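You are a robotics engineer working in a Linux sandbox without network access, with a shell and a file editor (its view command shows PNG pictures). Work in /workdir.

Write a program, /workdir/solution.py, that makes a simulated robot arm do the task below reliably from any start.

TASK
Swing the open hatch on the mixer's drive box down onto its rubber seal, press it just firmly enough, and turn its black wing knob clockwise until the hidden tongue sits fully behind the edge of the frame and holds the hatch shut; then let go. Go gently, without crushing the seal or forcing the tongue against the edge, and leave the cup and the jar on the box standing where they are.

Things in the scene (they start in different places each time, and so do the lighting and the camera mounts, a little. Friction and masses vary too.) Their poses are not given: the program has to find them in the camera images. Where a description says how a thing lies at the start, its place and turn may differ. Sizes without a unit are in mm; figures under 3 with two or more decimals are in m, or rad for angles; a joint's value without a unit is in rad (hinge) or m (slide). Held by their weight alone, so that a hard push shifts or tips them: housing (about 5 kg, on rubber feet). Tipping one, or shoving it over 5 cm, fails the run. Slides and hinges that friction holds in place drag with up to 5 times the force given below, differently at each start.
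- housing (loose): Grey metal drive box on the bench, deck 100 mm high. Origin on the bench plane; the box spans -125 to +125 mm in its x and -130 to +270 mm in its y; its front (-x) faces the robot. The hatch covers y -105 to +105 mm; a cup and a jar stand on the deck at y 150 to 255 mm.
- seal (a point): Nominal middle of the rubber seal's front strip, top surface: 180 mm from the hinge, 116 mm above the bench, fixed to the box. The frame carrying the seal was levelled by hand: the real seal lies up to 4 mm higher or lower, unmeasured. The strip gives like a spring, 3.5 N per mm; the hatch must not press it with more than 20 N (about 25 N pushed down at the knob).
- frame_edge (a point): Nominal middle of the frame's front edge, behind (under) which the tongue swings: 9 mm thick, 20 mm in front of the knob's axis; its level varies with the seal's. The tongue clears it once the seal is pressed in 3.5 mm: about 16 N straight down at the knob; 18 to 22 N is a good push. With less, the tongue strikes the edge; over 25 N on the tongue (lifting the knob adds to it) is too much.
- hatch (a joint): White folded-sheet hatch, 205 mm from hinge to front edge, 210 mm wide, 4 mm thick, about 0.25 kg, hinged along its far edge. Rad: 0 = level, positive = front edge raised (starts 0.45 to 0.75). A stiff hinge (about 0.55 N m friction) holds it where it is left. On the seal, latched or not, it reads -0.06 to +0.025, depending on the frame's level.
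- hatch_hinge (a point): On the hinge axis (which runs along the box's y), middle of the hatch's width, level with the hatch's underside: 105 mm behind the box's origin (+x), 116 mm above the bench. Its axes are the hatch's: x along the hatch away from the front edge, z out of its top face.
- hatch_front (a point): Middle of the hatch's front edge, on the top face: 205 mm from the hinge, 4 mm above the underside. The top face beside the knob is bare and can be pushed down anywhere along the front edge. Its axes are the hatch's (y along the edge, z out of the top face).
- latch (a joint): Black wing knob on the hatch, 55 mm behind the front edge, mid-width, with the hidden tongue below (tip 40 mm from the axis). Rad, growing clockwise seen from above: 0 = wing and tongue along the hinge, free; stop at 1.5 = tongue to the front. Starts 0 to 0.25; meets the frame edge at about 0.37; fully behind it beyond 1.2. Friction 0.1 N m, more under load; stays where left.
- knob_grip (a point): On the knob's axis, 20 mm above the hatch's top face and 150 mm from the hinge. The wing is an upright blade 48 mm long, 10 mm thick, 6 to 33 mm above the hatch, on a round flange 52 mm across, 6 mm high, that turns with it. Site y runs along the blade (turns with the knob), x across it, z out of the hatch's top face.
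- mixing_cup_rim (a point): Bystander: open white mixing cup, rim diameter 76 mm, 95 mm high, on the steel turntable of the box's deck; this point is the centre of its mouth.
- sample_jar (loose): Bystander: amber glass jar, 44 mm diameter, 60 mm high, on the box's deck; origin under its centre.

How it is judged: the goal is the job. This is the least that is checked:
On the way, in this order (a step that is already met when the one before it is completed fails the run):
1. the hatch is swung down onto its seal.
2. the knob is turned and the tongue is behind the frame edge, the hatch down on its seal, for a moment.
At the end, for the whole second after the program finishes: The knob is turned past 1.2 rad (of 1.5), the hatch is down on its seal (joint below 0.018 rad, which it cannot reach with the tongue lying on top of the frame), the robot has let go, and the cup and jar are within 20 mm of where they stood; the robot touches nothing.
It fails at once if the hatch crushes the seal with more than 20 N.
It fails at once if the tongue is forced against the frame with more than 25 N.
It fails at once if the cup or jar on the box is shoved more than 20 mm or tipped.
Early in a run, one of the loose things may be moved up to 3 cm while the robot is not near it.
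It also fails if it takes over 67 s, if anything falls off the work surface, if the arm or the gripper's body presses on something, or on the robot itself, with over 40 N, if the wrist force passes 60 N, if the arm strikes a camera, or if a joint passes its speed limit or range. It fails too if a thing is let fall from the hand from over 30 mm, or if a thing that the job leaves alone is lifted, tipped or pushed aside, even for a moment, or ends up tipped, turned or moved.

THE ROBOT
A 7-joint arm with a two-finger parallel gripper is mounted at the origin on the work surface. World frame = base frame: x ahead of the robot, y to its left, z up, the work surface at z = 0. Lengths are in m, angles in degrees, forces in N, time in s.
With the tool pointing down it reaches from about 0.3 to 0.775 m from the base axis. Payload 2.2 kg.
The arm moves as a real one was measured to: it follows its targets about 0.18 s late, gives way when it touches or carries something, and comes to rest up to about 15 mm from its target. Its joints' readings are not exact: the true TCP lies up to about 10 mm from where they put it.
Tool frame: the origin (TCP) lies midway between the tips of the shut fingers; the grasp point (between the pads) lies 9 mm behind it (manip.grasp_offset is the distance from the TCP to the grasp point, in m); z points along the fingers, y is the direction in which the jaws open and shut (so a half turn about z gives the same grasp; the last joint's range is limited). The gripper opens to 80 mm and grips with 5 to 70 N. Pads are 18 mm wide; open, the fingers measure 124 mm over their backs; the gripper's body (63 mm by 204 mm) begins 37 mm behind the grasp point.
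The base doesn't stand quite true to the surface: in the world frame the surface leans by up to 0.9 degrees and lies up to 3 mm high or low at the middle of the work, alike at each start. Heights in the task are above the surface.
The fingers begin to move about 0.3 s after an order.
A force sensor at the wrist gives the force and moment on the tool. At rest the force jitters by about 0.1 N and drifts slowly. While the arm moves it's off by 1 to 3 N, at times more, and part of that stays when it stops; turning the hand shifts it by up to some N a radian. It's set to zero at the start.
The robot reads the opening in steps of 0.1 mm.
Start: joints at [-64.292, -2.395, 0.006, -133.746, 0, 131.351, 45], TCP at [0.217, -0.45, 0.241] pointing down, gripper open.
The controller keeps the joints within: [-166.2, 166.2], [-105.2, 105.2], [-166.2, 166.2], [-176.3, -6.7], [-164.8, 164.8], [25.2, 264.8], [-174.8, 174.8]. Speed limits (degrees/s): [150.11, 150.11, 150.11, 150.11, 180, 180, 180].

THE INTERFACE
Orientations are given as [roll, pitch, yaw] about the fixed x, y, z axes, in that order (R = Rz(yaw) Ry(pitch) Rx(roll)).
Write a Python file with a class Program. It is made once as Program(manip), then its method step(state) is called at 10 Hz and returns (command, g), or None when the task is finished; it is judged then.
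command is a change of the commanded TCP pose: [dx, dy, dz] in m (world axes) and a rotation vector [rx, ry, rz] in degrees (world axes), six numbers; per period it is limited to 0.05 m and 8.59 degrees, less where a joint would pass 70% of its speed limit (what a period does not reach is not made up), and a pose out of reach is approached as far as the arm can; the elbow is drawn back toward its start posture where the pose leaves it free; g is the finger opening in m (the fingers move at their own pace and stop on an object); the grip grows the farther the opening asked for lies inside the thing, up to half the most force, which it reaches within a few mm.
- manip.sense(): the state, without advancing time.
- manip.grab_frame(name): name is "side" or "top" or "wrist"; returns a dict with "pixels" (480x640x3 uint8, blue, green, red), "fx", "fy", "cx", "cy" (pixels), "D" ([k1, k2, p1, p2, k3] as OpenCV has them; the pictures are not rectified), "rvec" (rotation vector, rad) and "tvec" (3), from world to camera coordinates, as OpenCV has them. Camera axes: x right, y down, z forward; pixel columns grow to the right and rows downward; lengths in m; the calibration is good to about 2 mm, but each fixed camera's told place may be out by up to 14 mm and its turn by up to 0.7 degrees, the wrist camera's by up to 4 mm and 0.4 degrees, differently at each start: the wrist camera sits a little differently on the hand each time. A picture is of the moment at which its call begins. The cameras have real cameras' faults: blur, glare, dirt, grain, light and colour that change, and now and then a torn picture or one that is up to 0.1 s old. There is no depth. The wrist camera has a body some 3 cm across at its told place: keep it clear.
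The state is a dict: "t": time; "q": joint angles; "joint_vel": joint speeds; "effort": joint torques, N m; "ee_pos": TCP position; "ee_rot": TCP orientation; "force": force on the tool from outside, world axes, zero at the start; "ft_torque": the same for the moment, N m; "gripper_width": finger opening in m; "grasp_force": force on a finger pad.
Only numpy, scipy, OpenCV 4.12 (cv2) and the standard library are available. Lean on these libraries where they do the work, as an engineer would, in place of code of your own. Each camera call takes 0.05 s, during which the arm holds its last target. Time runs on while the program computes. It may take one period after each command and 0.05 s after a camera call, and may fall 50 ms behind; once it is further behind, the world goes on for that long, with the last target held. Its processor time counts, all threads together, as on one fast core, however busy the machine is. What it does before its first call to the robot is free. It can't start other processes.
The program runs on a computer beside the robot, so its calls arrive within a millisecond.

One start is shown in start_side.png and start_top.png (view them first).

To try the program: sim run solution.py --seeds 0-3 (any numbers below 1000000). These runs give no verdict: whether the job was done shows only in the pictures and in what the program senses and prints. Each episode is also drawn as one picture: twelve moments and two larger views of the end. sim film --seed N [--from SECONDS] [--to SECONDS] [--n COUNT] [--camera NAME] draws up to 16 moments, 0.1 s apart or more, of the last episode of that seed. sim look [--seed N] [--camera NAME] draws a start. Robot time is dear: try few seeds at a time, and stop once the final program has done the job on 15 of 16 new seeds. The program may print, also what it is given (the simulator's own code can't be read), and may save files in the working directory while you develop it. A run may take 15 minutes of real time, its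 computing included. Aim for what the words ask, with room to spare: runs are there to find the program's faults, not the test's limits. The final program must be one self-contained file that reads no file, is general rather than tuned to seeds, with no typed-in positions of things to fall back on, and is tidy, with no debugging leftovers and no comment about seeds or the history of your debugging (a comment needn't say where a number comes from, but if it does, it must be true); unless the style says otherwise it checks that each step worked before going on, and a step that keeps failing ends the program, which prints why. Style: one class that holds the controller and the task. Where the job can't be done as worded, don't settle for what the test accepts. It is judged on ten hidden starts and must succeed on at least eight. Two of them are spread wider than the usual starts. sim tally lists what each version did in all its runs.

View /workdir/start_side.png

View /workdir/start_top.png

```bash
cd /workdir; ls -la; sim --help; nproc; python3 -c "import cv2,scipy,numpy;print(cv2.__version__,scipy.__version__,numpy.__version__)"
```

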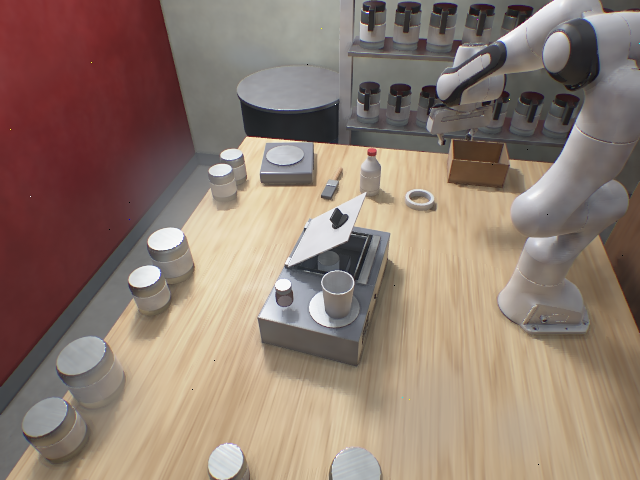

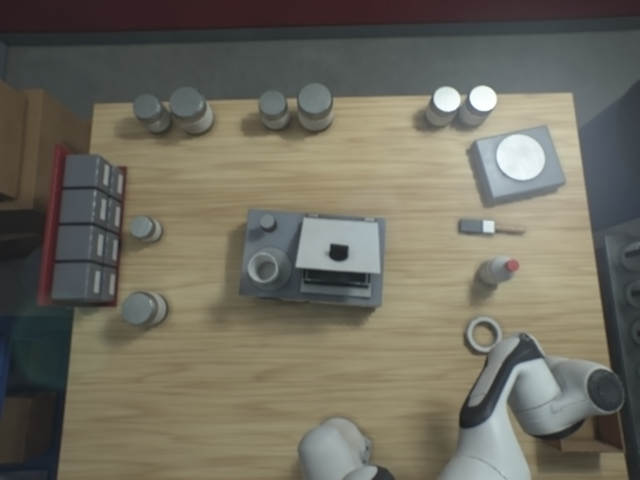

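```text
total 644
drwxr-xr-x  3 agent agent   4096 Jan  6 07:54 .
drwxr-xr-x 23 root  root    4096 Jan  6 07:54 ..
drwxr-xr-x  2 agent agent   4096 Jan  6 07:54 pics
-rw-r--r--  1 agent agent 337621 Jan  1  1970 start_side.png
-rw-r--r--  1 agent agent 304260 Jan  1  1970 start_top.png
usage: sim [-h] {run,look,film,tally} ...

positional arguments:
  {run,look,film,tally}

options:
  -h, --help            show this help message and exit
4
4.12.0 1.16.1 2.3.5
```

```bash
cd /workdir; sim run --help; sim look --help; sim film --help; sim tally; ls pics; for s in 1 2 3 4 5 6; do sim look --seed $s; done; ls pics
```

```text
usage: sim run [-h] [--seeds SEEDS] [--film] program

positional arguments:
  program

options:
  -h, --help     show this help message and exit
  --seeds SEEDS
  --film
usage: sim look [-h] [--seed SEED] [--camera CAMERA]

options:
  -h, --help       show this help message and exit
  --seed SEED
  --camera CAMERA
usage: sim film [-h] [--seed SEED] [--from START] [--to STOP] [--n N]
                [--camera CAMERA]

options:
  -h, --help       show this help message and exit
  --seed SEED
  --from START
  --to STOP
  --n N
  --camera CAMERA
no runs yet
picture: /workdir/pics/look_1.png
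picture: /workdir/pics/look_2.png
picture: /workdir/pics/look_3.png
picture: /workdir/pics/look_4.png
picture: /workdir/pics/look_5.png
picture: /workdir/pics/look_6.png
look_1.png
look_2.png
look_3.png
look_4.png
look_5.png
look_6.png
```

```bash
cd /workdir; python3 -c "
import cv2,numpy as np
im=[cv2.imread(f'pics/look_{i}.png') for i in range(1,7)]
print(im[0].shape)
cv2.imwrite('m.png',np.vstack([np.hstack(im[i:i+2]) for i in (0,2,4)]))"
```

View /workdir/m.png

```text
(480, 640, 3)
```

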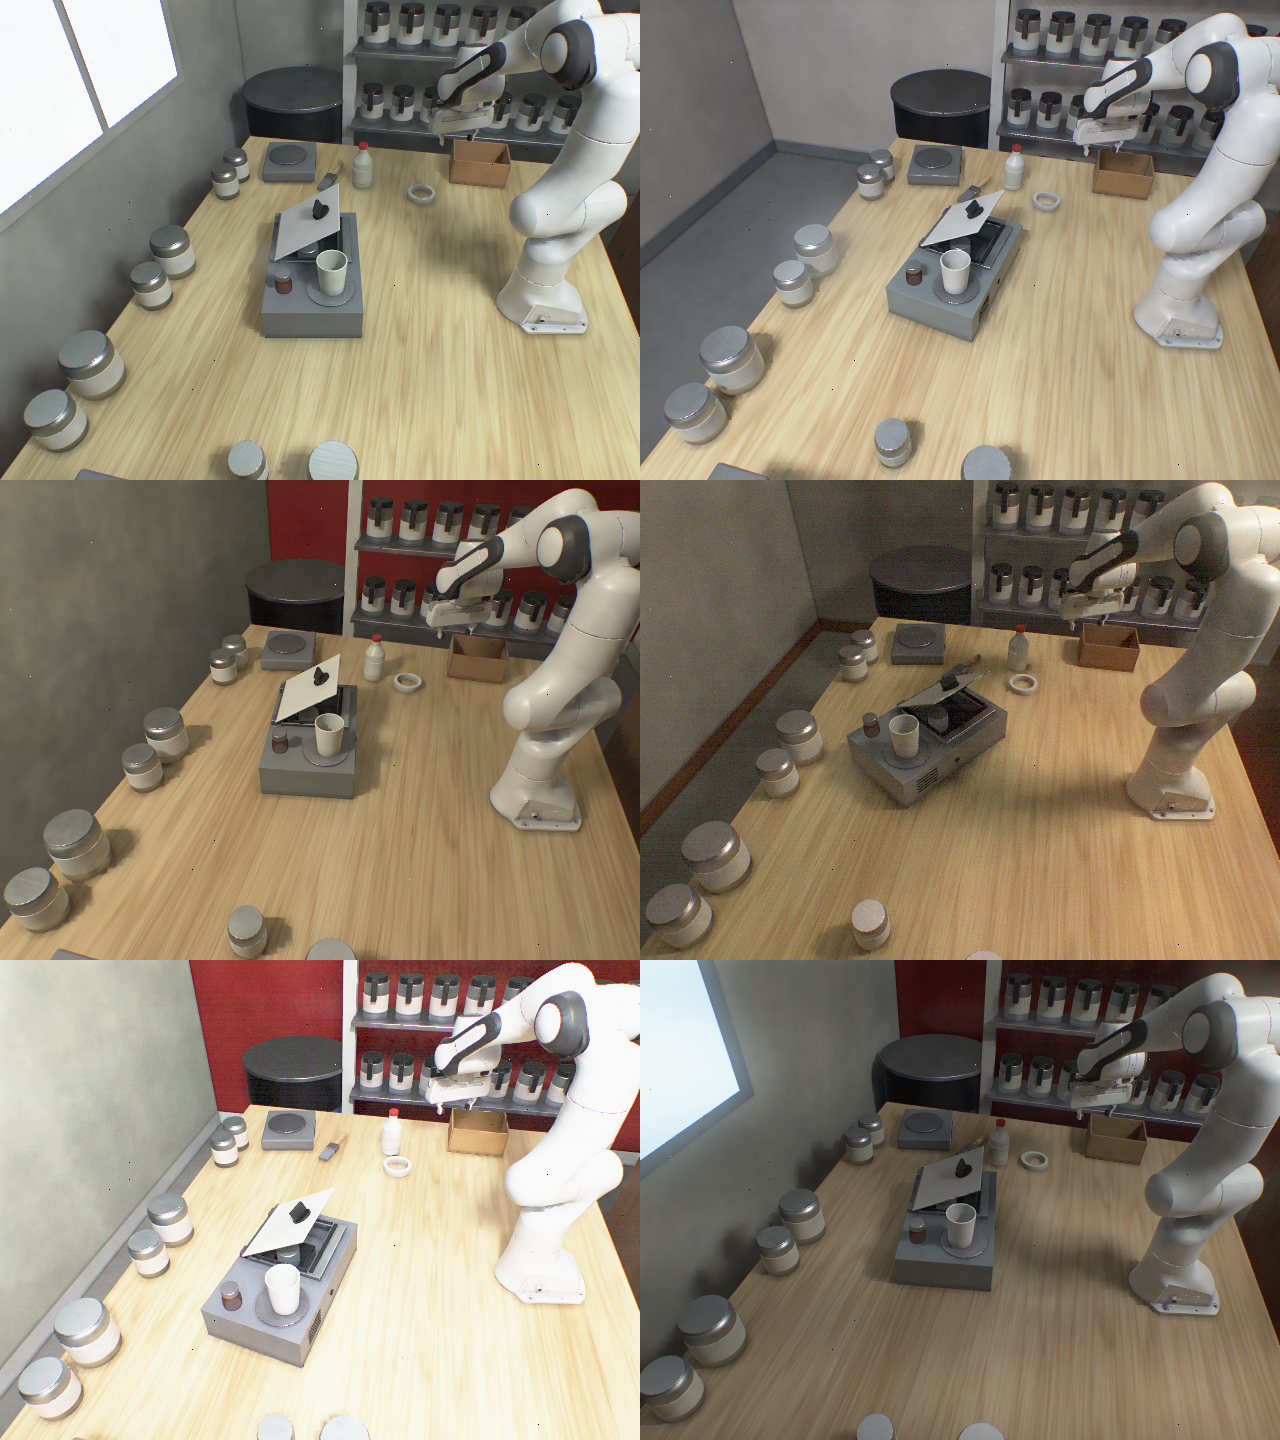

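```bash
cd /workdir; mkdir -p data; cat > probe.py <<'E'
import numpy as np, pickle, time, os, cv2
from scipy.spatial.transform import Rotation as Ro
class Program:
    def __init__(s, manip):
        s.m=manip; s.g=s.run(); s.d={}; s.log=[]
        print([a for a in dir(manip) if not a.startswith('_')], manip.grasp_offset)
    def step(s, st):
        s.st=st; s.log.append(st)
        return next(s.g,None)
    def run(s):
        st=s.st; print(st)
        for c in ('top','side','wrist'): s.d[c]=s.m.grab_frame(c)
        s.d['st0']=st
        p=np.array(st['ee_pos']); R=Ro.from_euler('xyz',st['ee_rot'],degrees=True)
        for k,(goal,yaw,n) in enumerate([([0.42,0,0.45],0,30)]):
            Rg=Ro.from_euler('xyz',[180,0,yaw],degrees=True)
            dp=np.array(goal)-p; dr=(Rg*R.inv()).as_rotvec(degrees=True)
            u=np.linspace(0,1,n+1); u=u*u*(3-2*u)
            for du in np.diff(u): yield list(dp*du)+list(dr*du),0.08
            for i in range(8): yield [0]*6,0.08
            p=np.array(goal);R=Rg
            print(s.st)
            for c in ('top','side','wrist'): s.d[c+str(k+1)]=s.m.grab_frame(c)
            s.d['st%d'%(k+1)]=s.st
        s.d['log']=s.log
        pickle.dump(s.d,open('data/p_%d.pkl'%int(time.time()*1000),'wb'))
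E
time sim run probe.py --seeds 4-5; ls data pics
```

```text
seed 4: ran (5.4 s)
  peaks (forces smoothed over 0.04 s; joint_speed as a share of its limit): {'wrist_N': 0.65, 'joint_speed': 0.17}
  printed:
    ['PlanningError', 'grab_frame', 'grasp_offset', 'sense'] 0.0088
    {'t': 0.0, 'q': array([-6.42915239e+01, -2.41477103e+00,  5.82892824e-03, -1.33877108e+02,
            8.25624282e-05,  1.31347818e+02,  4.49998283e+01]), 'joint_vel': array([-0.02646004, -0.05625766, -0.0298195 ,  0.03323214,  0.0237338 ,
           -0.02603233,  0.02331846]), 'effort': array([-1.98640051e-01, -2.67713672e+01, -2.40151821e-01,  2.10368529e+01,
            4.68697505e-01,  2.37661416e+00, -6.27568683e-03]), 'ee_pos': array([ 0.21653654, -0.44964304,  0.24038771]), 'ee_rot': array([ 1.79999816e+02,  1.14518886e-01, -6.42856498e+01]), 'force': array([0., 0., 0.]), 'ft_torque': array([ 0.01730045, -0.01242591,  0.01857871]), 'grasp_force': 0.0, 'gripper_width': 0.080512}
    {'t': 3.95, 'q': array([ -14.38935583,  -27.14119576,   11.56160718, -127.16503738,
              5.79767296,  101.34063019,   39.0573014 ]), 'joint_vel': array([ 5.97436439,  0.53447515, -5.00612674,  0.07471919, -2.10494188,
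            0.03203323,  0.99722686]), 'effort': array([  0.40854447, -13.48703302,  -4.34600705,  24.83284429,
            -0.18247192,   1.8409358 ,   0.51002524]), 'ee_pos': array([0.41700354, 0.00066356, 0.44437936]), 'ee_rot': array([-179.63886471,   -0.92934701,    0.80968339]), 'force': array([ 0.91579174, -0.17787529, -0.12109675]), 'ft_torque': array([0.01341071, 0.01344062, 0.02814878]), 'grasp_force': 0.0, 'gripper_width': 0.079968}
seed 5: ran (5.4 s)
  peaks (forces smoothed over 0.04 s; joint_speed as a share of its limit): {'wrist_N': 0.66, 'joint_speed': 0.17}
  printed:
    ['PlanningError', 'grab_frame', 'grasp_offset', 'sense'] 0.0088
    {'t': 0.0, 'q': array([-6.42914862e+01, -2.41495657e+00,  5.78342912e-03, -1.33877515e+02,
            1.15803062e-04,  1.31347598e+02,  4.49997753e+01]), 'joint_vel': array([-0.04164356, -0.08961406,  0.02772874,  0.01427277,  0.02805129,
           -0.10603135, -0.02040074]), 'effort': array([ -0.19033496, -26.77620343,  -0.22190249,  21.00585181,
             0.4651044 ,   2.34545588,   0.02821112]), 'ee_pos': array([ 0.21653503, -0.44963991,  0.24038594]), 'ee_rot': array([ 1.79999843e+02,  1.14960365e-01, -6.42856265e+01]), 'force': array([0., 0., 0.]), 'ft_torque': array([-0.00146209,  0.00391355,  0.00627345]), 'grasp_force': 0.0, 'gripper_width': 0.080512}
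    {'t': 3.95, 'q': array([ -14.38950586,  -27.1413128 ,   11.56151179, -127.16497345,
              5.79784181,  101.34093346,   39.05689028]), 'joint_vel': array([ 6.00759579e+00,  4.87917577e-01, -4.91865252e+00,  5.20745589e-03,
           -2.09257310e+00,  2.88430097e-02,  1.03148165e+00]), 'effort': array([  0.41519763, -13.53723648,  -4.29385586,  24.82022995,
            -0.1738073 ,   1.83011224,   0.5116337 ]), 'ee_pos': array([0.41700473, 0.00066233, 0.44438129]), 'ee_rot': array([-179.63873165,   -0.92985596,    0.80983018]), 'force': array([-0.74360772, -0.83521778, -0.13038908]), 'ft_torque': array([-0.04720394,  0.06883201,  0.02311124]), 'grasp_force': 0.0, 'gripper_width': 0.079968}
seed 4 drawn, picture: /workdir/pics/film_2_4.png
seed 5 drawn, picture: /workdir/pics/film_2_5.png
2 run
data:
p_1799222191634.pkl
p_1799222192065.pkl

pics:
film_2_4.png
film_2_5.png
look_1.png
look_2.png
look_3.png
look_4.png
look_5.png
look_6.png

real	0m7.760s
user	0m0.028s
sys	0m0.000s
```

```bash
cd /workdir; python3 -c "
import cv2,numpy as np,pickle,glob
from scipy.spatial.transform import Rotation as Ro
np.set_printoptions(precision=4,suppress=True)
rows=[]
for f in sorted(glob.glob('data/p_*')):
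    d=pickle.load(open(f,'rb'))
    rows.append(np.hstack([d[k]['pixels'] for k in ('top','wrist','wrist1')]))
    for k in ('top','side','wrist','wrist1'):
        F=d[k];R=cv2.Rodrigues(np.array(F['rvec']))[0];C=-R.T@np.array(F['tvec'])
        print(k,{a:F[a] for a in F if a not in('pixels','rvec','tvec')},C)
        if 'wrist' in k:
            st=d['st1' if k=='wrist1' else 'st0'];Rt=Ro.from_euler('xyz',st['ee_rot'],degrees=True).as_matrix()
            print(Rt.T@(C-st['ee_pos']));print(Rt.T@R.T)
cv2.imwrite('m.png',np.vstack(rows))"
```

View /workdir/m.png

```text
top {'fx': 425.72, 'fy': 425.72, 'cx': 319.5, 'cy': 239.5, 'D': array([-0.05,  0.06,  0.  ,  0.  ,  0.  ])} [0.317  0.0046 1.3007]
side {'fx': 434.675, 'fy': 434.675, 'cx': 320.8, 'cy': 240.535, 'D': array([0., 0., 0., 0., 0.])} [0.3655 0.8332 0.9354]
wrist {'fx': 390.64, 'fy': 390.09, 'cx': 317.16, 'cy': 239.82, 'D': array([-0.0545,  0.0637,  0.0004,  0.0006, -0.0215])} [ 0.2313 -0.5315  0.3332]
[ 0.08    0.0222 -0.093 ]
[[ 0.0001 -0.9307 -0.3659]
 [ 1.      0.0004 -0.0008]
 [ 0.0009 -0.3659  0.9307]]
wrist1 {'fx': 390.64, 'fy': 390.09, 'cx': 317.16, 'cy': 239.82, 'D': array([-0.0545,  0.0637,  0.0004,  0.0006, -0.0215])} [ 0.4958 -0.021   0.5385]
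[ 0.08    0.0222 -0.093 ]
[[ 0.0012 -0.9305 -0.3662]
 [ 1.      0.0016 -0.0008]
 [ 0.0013 -0.3662  0.9305]]
top {'fx': 425.72, 'fy': 425.72, 'cx': 319.5, 'cy': 239.5, 'D': array([-0.05,  0.06,  0.  ,  0.  ,  0.  ])} [0.3284 0.0282 1.291 ]
side {'fx': 434.675, 'fy': 434.675, 'cx': 320.8, 'cy': 240.535, 'D': array([0., 0., 0., 0., 0.])} [0.3289 0.859  0.9306]
wrist {'fx': 390.64, 'fy': 390.09, 'cx': 317.16, 'cy': 239.82, 'D': array([-0.0545,  0.0637,  0.0004,  0.0006, -0.0215])} [ 0.2313 -0.5315  0.3332]
[ 0.08    0.0222 -0.093 ]
[[ 0.0001 -0.9307 -0.3659]
 [ 1.      0.0004 -0.0008]
 [ 0.0009 -0.3659  0.9307]]
wrist1 {'fx': 390.64, 'fy': 390.09, 'cx': 317.16, 'cy': 239.82, 'D': array([-0.0545,  0.0637,  0.0004,  0.0006, -0.0215])} [ 0.4958 -0.021   0.5385]
[ 0.08    0.0222 -0.093 ]
[[ 0.0012 -0.9305 -0.3662]
 [ 1.      0.0016 -0.0008]
 [ 0.0013 -0.3662  0.9305]]
```

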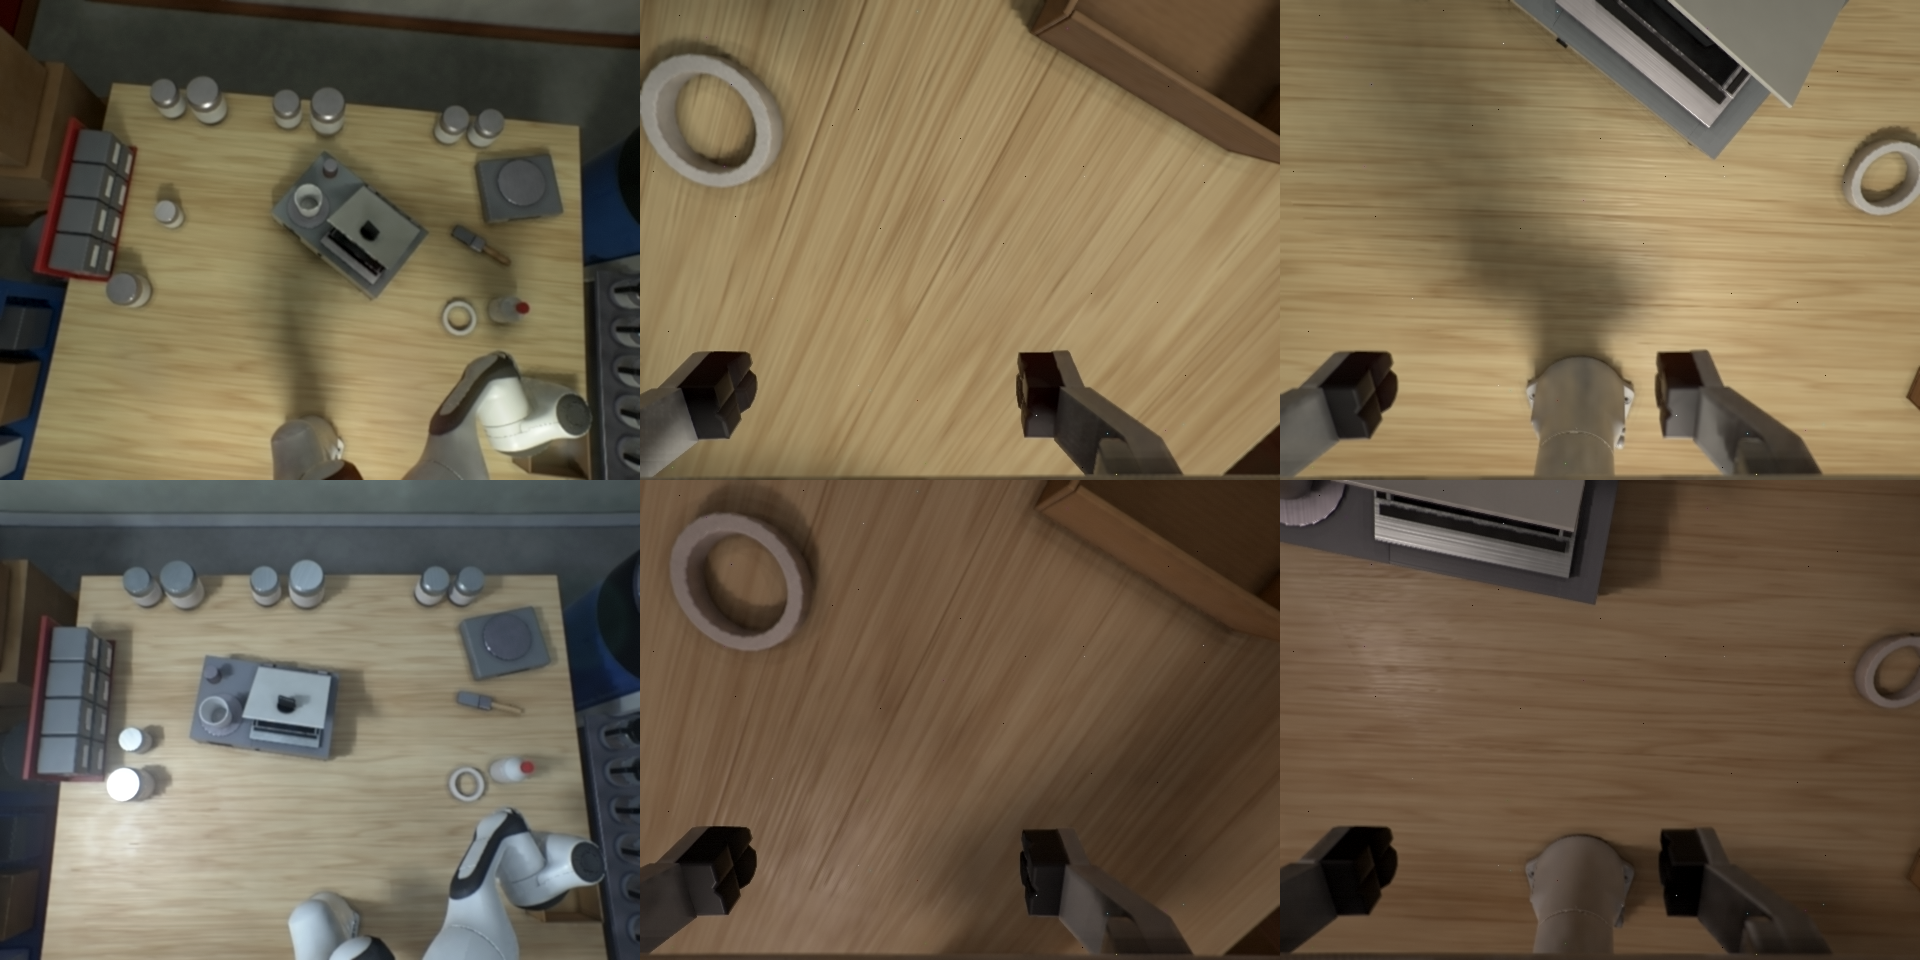

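```bash
cd /workdir; cat > still.py <<'E'
import pickle, time
class Program:
    def __init__(s, manip): s.m=manip
    def step(s, st):
        d={c:s.m.grab_frame(c) for c in ('top','side')}
        n='data/s_%d.pkl'%int(time.time()*1000); print(n)
        pickle.dump(d,open(n,'wb'))
E
sim run still.py --seeds 6-21 | grep -E "^seed.*ran|data/" | paste - -; python3 -c "
import cv2,numpy as np,pickle,glob
im=[pickle.load(open(f,'rb'))['top']['pixels'][100:380,130:510] for f in sorted(glob.glob('data/s_*'))]
cv2.imwrite('m.png',np.vstack([np.hstack(im[i:i+4]) for i in range(0,16,4)]))"
```

View /workdir/m.png

```text
seed 6: ran (1.4 s)	    data/s_1799222252285.pkl
seed 7: ran (1.4 s)	    data/s_1799222253708.pkl
seed 8: ran (1.4 s)	    data/s_1799222254024.pkl
seed 9: ran (1.4 s)	    data/s_1799222254009.pkl
seed 10: ran (1.4 s)	    data/s_1799222256705.pkl
seed 11: ran (1.4 s)	    data/s_1799222258527.pkl
seed 12: ran (1.4 s)	    data/s_1799222258483.pkl
seed 13: ran (1.4 s)	    data/s_1799222258511.pkl
seed 14: ran (1.4 s)	    data/s_1799222261466.pkl
seed 15: ran (1.4 s)	    data/s_1799222263619.pkl
seed 16: ran (1.4 s)	    data/s_1799222263456.pkl
seed 17: ran (1.4 s)	    data/s_1799222263484.pkl
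seed 18: ran (1.4 s)	    data/s_1799222266708.pkl
seed 19: ran (1.4 s)	    data/s_1799222268403.pkl
seed 20: ran (1.4 s)	    data/s_1799222268267.pkl
seed 21: ran (1.4 s)	    data/s_1799222268442.pkl
```

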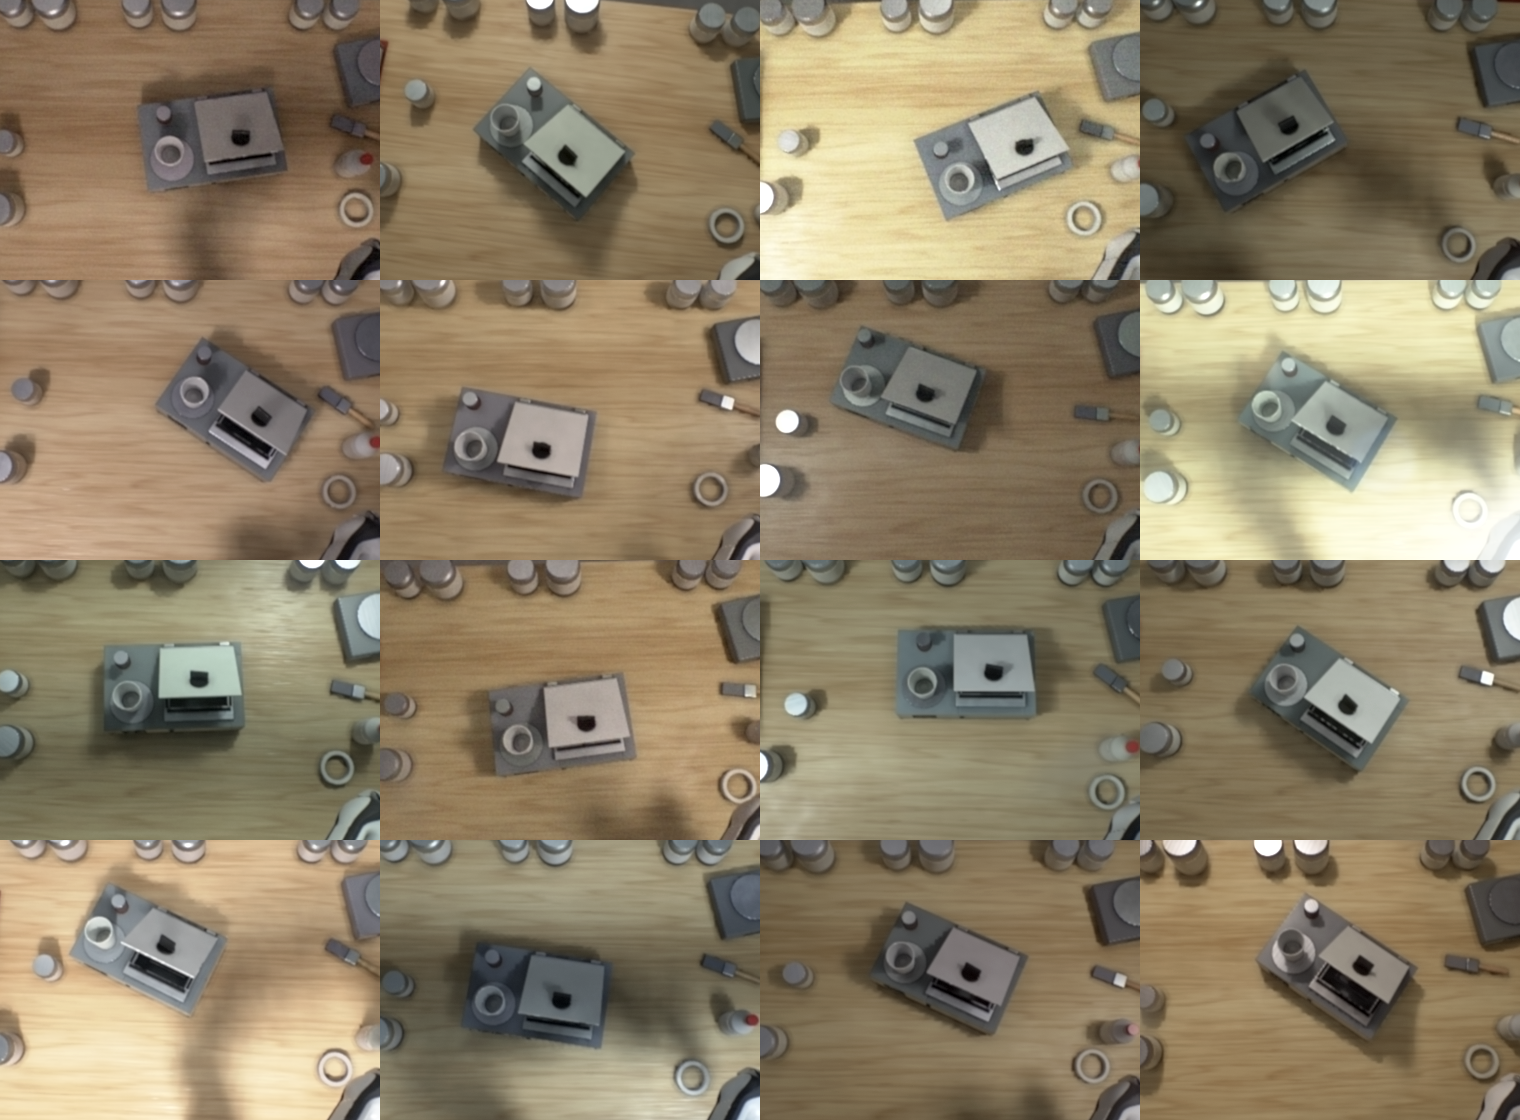

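```bash
cd /workdir; cat > coarse.py <<'E'
import numpy as np, cv2
def project(F,P):
    K=np.array([[F['fx'],0,F['cx']],[0,F['fy'],F['cy']],[0,0,1.]])
    return cv2.projectPoints(np.asarray(P,float).reshape(-1,3),np.array(F['rvec'],float),np.array(F['tvec'],float),K,np.array(F['D'],float))[0].reshape(-1,2)
def coarse(F):
    cell=0.006
    xs=np.arange(0.10,1.05,cell); ys=np.arange(-0.6,0.7,cell)
    X,Y=np.meshgrid(xs,ys,indexing='ij')
    uv=project(F,np.stack([X,Y,np.full_like(X,0.1)],-1)).reshape(*X.shape,2).astype(np.float32)
    im=cv2.remap(cv2.GaussianBlur(F['pixels'],(0,0),1).astype(np.float32),uv[...,0],uv[...,1],cv2.INTER_LINEAR,borderMode=cv2.BORDER_REPLICATE)
    c=(im[...,0]-im[...,2])/(im[...,0]+im[...,2]+10)
    k=np.arange(-48,49)*cell; A,B=np.meshgrid(k,k,indexing='ij')
    best=(-1,)
    for yaw in np.radians(np.arange(-70,71,2.5)):
        u=A*np.cos(yaw)+B*np.sin(yaw); v=-A*np.sin(yaw)+B*np.cos(yaw)
        d=np.maximum(abs(u)-.125,abs(v)-.2)
        r=cv2.matchTemplate(c,(d<0).astype(np.float32),cv2.TM_CCOEFF_NORMED,mask=(d<.04).astype(np.float32))
        r=np.nan_to_num(r,posinf=0,neginf=0)
        i,j=np.unravel_index(r.argmax(),r.shape)
        if r[i,j]>best[0]: best=(r[i,j],xs[i+48]+.07*np.sin(yaw),ys[j+48]-.07*np.cos(yaw),yaw)
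    return best
E
python3 -c "
from coarse import *
import pickle,glob,time
cv2.setNumThreads(1)
o=[]
for f in sorted(glob.glob('data/s_*')):
    F=pickle.load(open(f,'rb'))['top'];t=time.time();s,x,y,a=coarse(F);print(np.round([s,x,y,np.degrees(a),time.time()-t],3))
    P=np.array([[-.125,-.13],[.125,-.13],[.125,.27],[-.125,.27]])@np.array([[np.cos(a),np.sin(a)],[-np.sin(a),np.cos(a)]])+[x,y]
    im=F['pixels'].copy();cv2.polylines(im,[project(F,np.c_[P,[.1]*4]).round().astype(np.int32)],True,(0,0,255));o.append(im[100:380,130:510])
cv2.imwrite('m.png',np.vstack([np.hstack(o[i:i+4]) for i in range(0,16,4)]))"
cat > probe2.py <<'E'
import pickle, time
from scipy.spatial.transform import Rotation as Ro
E
cat coarse.py >> probe2.py; cat >> probe2.py <<'E'
class Program:
    def __init__(s, manip):
        s.m=manip; s.g=s.run(); s.d={}; s.log=[]
    def step(s, st):
        s.st=st; s.log.append(st)
        return next(s.g,None)
    def run(s):
        st=s.st
        for c in ('top','side'): s.d[c]=s.m.grab_frame(c)
        _,x,y,a=s.d['coarse']=coarse(s.d['top'])
        B=Ro.from_euler('z',a)
        p=np.array(st['ee_pos']); yaw=st['ee_rot'][2]
        for k,(loc,gy,n) in enumerate([([-0.04,0.05,0.40],90,36)]):
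            goal=B.apply(loc)+[x,y,0]; gy+=np.degrees(a)
            dp=goal-p; dr=np.array([0,0,gy-yaw])
            u=np.linspace(0,1,n+1); u=u*u*(3-2*u)
            for du in np.diff(u): yield list(dp*du)+list(dr*du),0.08
            for i in range(8): yield [0]*6,0.08
            p=goal;yaw=gy
            print(goal,gy,s.st)
            s.d['wrist']=s.m.grab_frame('wrist')
            s.d['st']=s.st
        s.d['log']=s.log
        pickle.dump(s.d,open('data/w_%d.pkl'%int(time.time()*1000),'wb'))
E
```

View /workdir/m.png

```text
[ 0.925  0.586 -0.123 10.     0.289]
[ 9.39e-01  5.18e-01  2.50e-02 -3.25e+01  2.76e-01]
[ 0.934  0.562 -0.168 20.     0.278]
[ 0.918  0.6    0.121 32.5    0.271]
[  0.94    0.542  -0.179 -32.5     0.269]
[  0.937   0.49    0.087 -10.      0.278]
[  0.932   0.652   0.09  -20.      0.273]
[ 9.16e-01  5.18e-01  1.30e-02 -3.25e+01  2.74e-01]
[9.38e-01 5.89e-01 2.00e-03 2.50e+00 2.70e-01]
[ 0.938  0.508 -0.022  5.     0.269]
[ 0.933  0.628 -0.064  0.     0.272]
[ 9.42e-01  5.30e-01 -1.10e-02 -3.25e+01  2.84e-01]
[  0.943   0.61    0.099 -25.      0.269]
[ 0.922  0.499  0.015 -7.5    0.279]
[  0.931   0.592  -0.039 -25.      0.265]
[  0.914   0.6    -0.063 -35.      0.27 ]
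```

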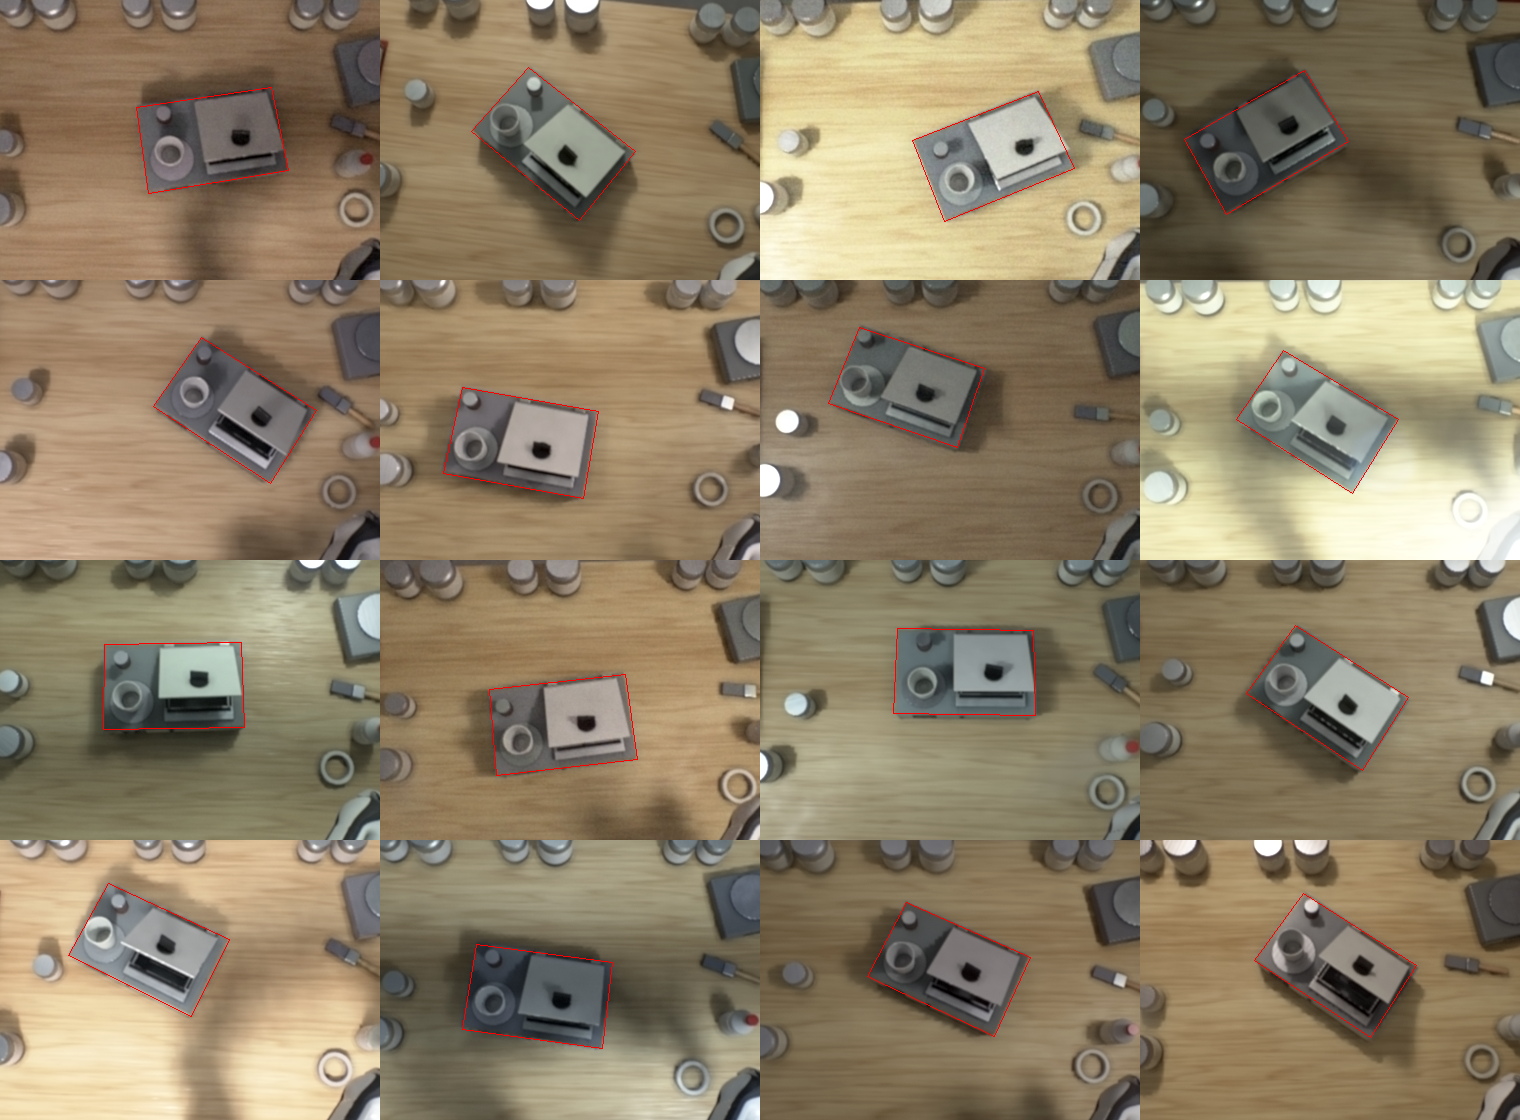

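```bash
cd /workdir; sim run probe2.py --seeds 6-11 | head -20; python3 -c "
import cv2,numpy as np,pickle,glob
im=[pickle.load(open(f,'rb'))['wrist']['pixels'] for f in sorted(glob.glob('data/w_*'))]
cv2.imwrite('m.png',np.vstack([np.hstack(im[i:i+3]) for i in range(0,6,3)]))"
```

View /workdir/m.png

```text
seed 6: ran (6.07 s, 0.23 s of it while the program computed)
  peaks (forces smoothed over 0.04 s; joint_speed as a share of its limit): {'wrist_N': 0.37, 'joint_speed': 0.24}
  printed:
    [ 0.53808065 -0.08064208  0.4       ] 100.0 {'t': 4.725, 'q': array([ -17.60100093,   -4.15207959,    8.88569241, -112.21582119,
              1.44674667,  108.64483366,  -62.97005272]), 'joint_vel': array([ 3.0668501 , -0.0145415 , -3.04783224, -0.01626145, -0.14419119,
            0.01043467, -0.0319694 ]), 'effort': array([  0.14039331, -27.5892605 ,  -1.60856532,  25.07409336,
            -0.31286191,   1.85148854,  -0.51041044]), 'ee_pos': array([ 0.53487019, -0.07692643,  0.39474425]), 'ee_rot': array([179.26831196,  -0.53460081,  98.78195228]), 'force': array([-1.27829828, -1.86657892, -0.15436413]), 'ft_torque': array([-0.09904767,  0.07473749, -0.07805344]), 'grasp_force': 0.0, 'gripper_width': 0.079968}
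seed 7: ran (6.02 s, 0.17 s of it while the program computed)
  peaks (forces smoothed over 0.04 s; joint_speed as a share of its limit): {'wrist_N': 0.49, 'joint_speed': 0.18}
  printed:
    [0.51151835 0.08862416 0.4       ] 57.5 {'t': 4.6667, 'q': array([  -3.73960434,   -8.73313377,   12.86744408, -117.13885656,
              2.61873364,  109.30251997,   -3.26702588]), 'joint_vel': array([ 4.71291719,  0.1870234 , -4.55513272,  0.03556913, -0.58899128,
            0.04265843, -0.04363156]), 'effort': array([  0.21281215, -24.40245063,  -2.30759523,  24.91259179,
            -0.25824689,   1.73904876,  -0.42875993]), 'ee_pos': array([0.50776434, 0.09062555, 0.39502254]), 'ee_rot': array([179.8465798 ,  -0.86592551,  56.41239051]), 'force': array([-1.3316192 , -0.13611865, -0.0070565 ]), 'ft_torque': array([-0.00850921,  0.07574188,  0.0402368 ]), 'grasp_force': 0.0, 'gripper_width': 0.079968}
seed 8: ran (6.08 s, 0.23 s of it while the program computed)
  peaks (forces smoothed over 0.04 s; joint_speed as a share of its limit): {'wrist_N': 0.51, 'joint_speed': 0.23}
  printed:
    [0.53901033 0.14164019 0.4       ] 122.5 {'t': 4.7333, 'q': array([   2.98855208,   -1.75227653,   11.63603477, -109.45485014,
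              1.15795956,  108.23271389,  -62.00843576]), 'joint_vel': array([ 4.06023983,  0.00743903, -3.96817207,  0.1274204 , -0.09411685,
           -0.03868707, -0.05200342]), 'effort': array([  0.15522216, -28.96569878,  -1.32492929,  25.07004089,
Traceback (most recent call last):
  File "<string>", line 4, in <module>
    cv2.imwrite('m.png',np.vstack([np.hstack(im[i:i+3]) for i in range(0,6,3)]))
                        ~~~~~~~~~^^^^^^^^^^^^^^^^^^^^^^^^^^^^^^^^^^^^^^^^^^^^^^
ValueError: all the input array dimensions except for the concatenation axis must match exactly, but along dimension 1, the array at index 0 has size 1920 and the array at index 1 has size 640
```

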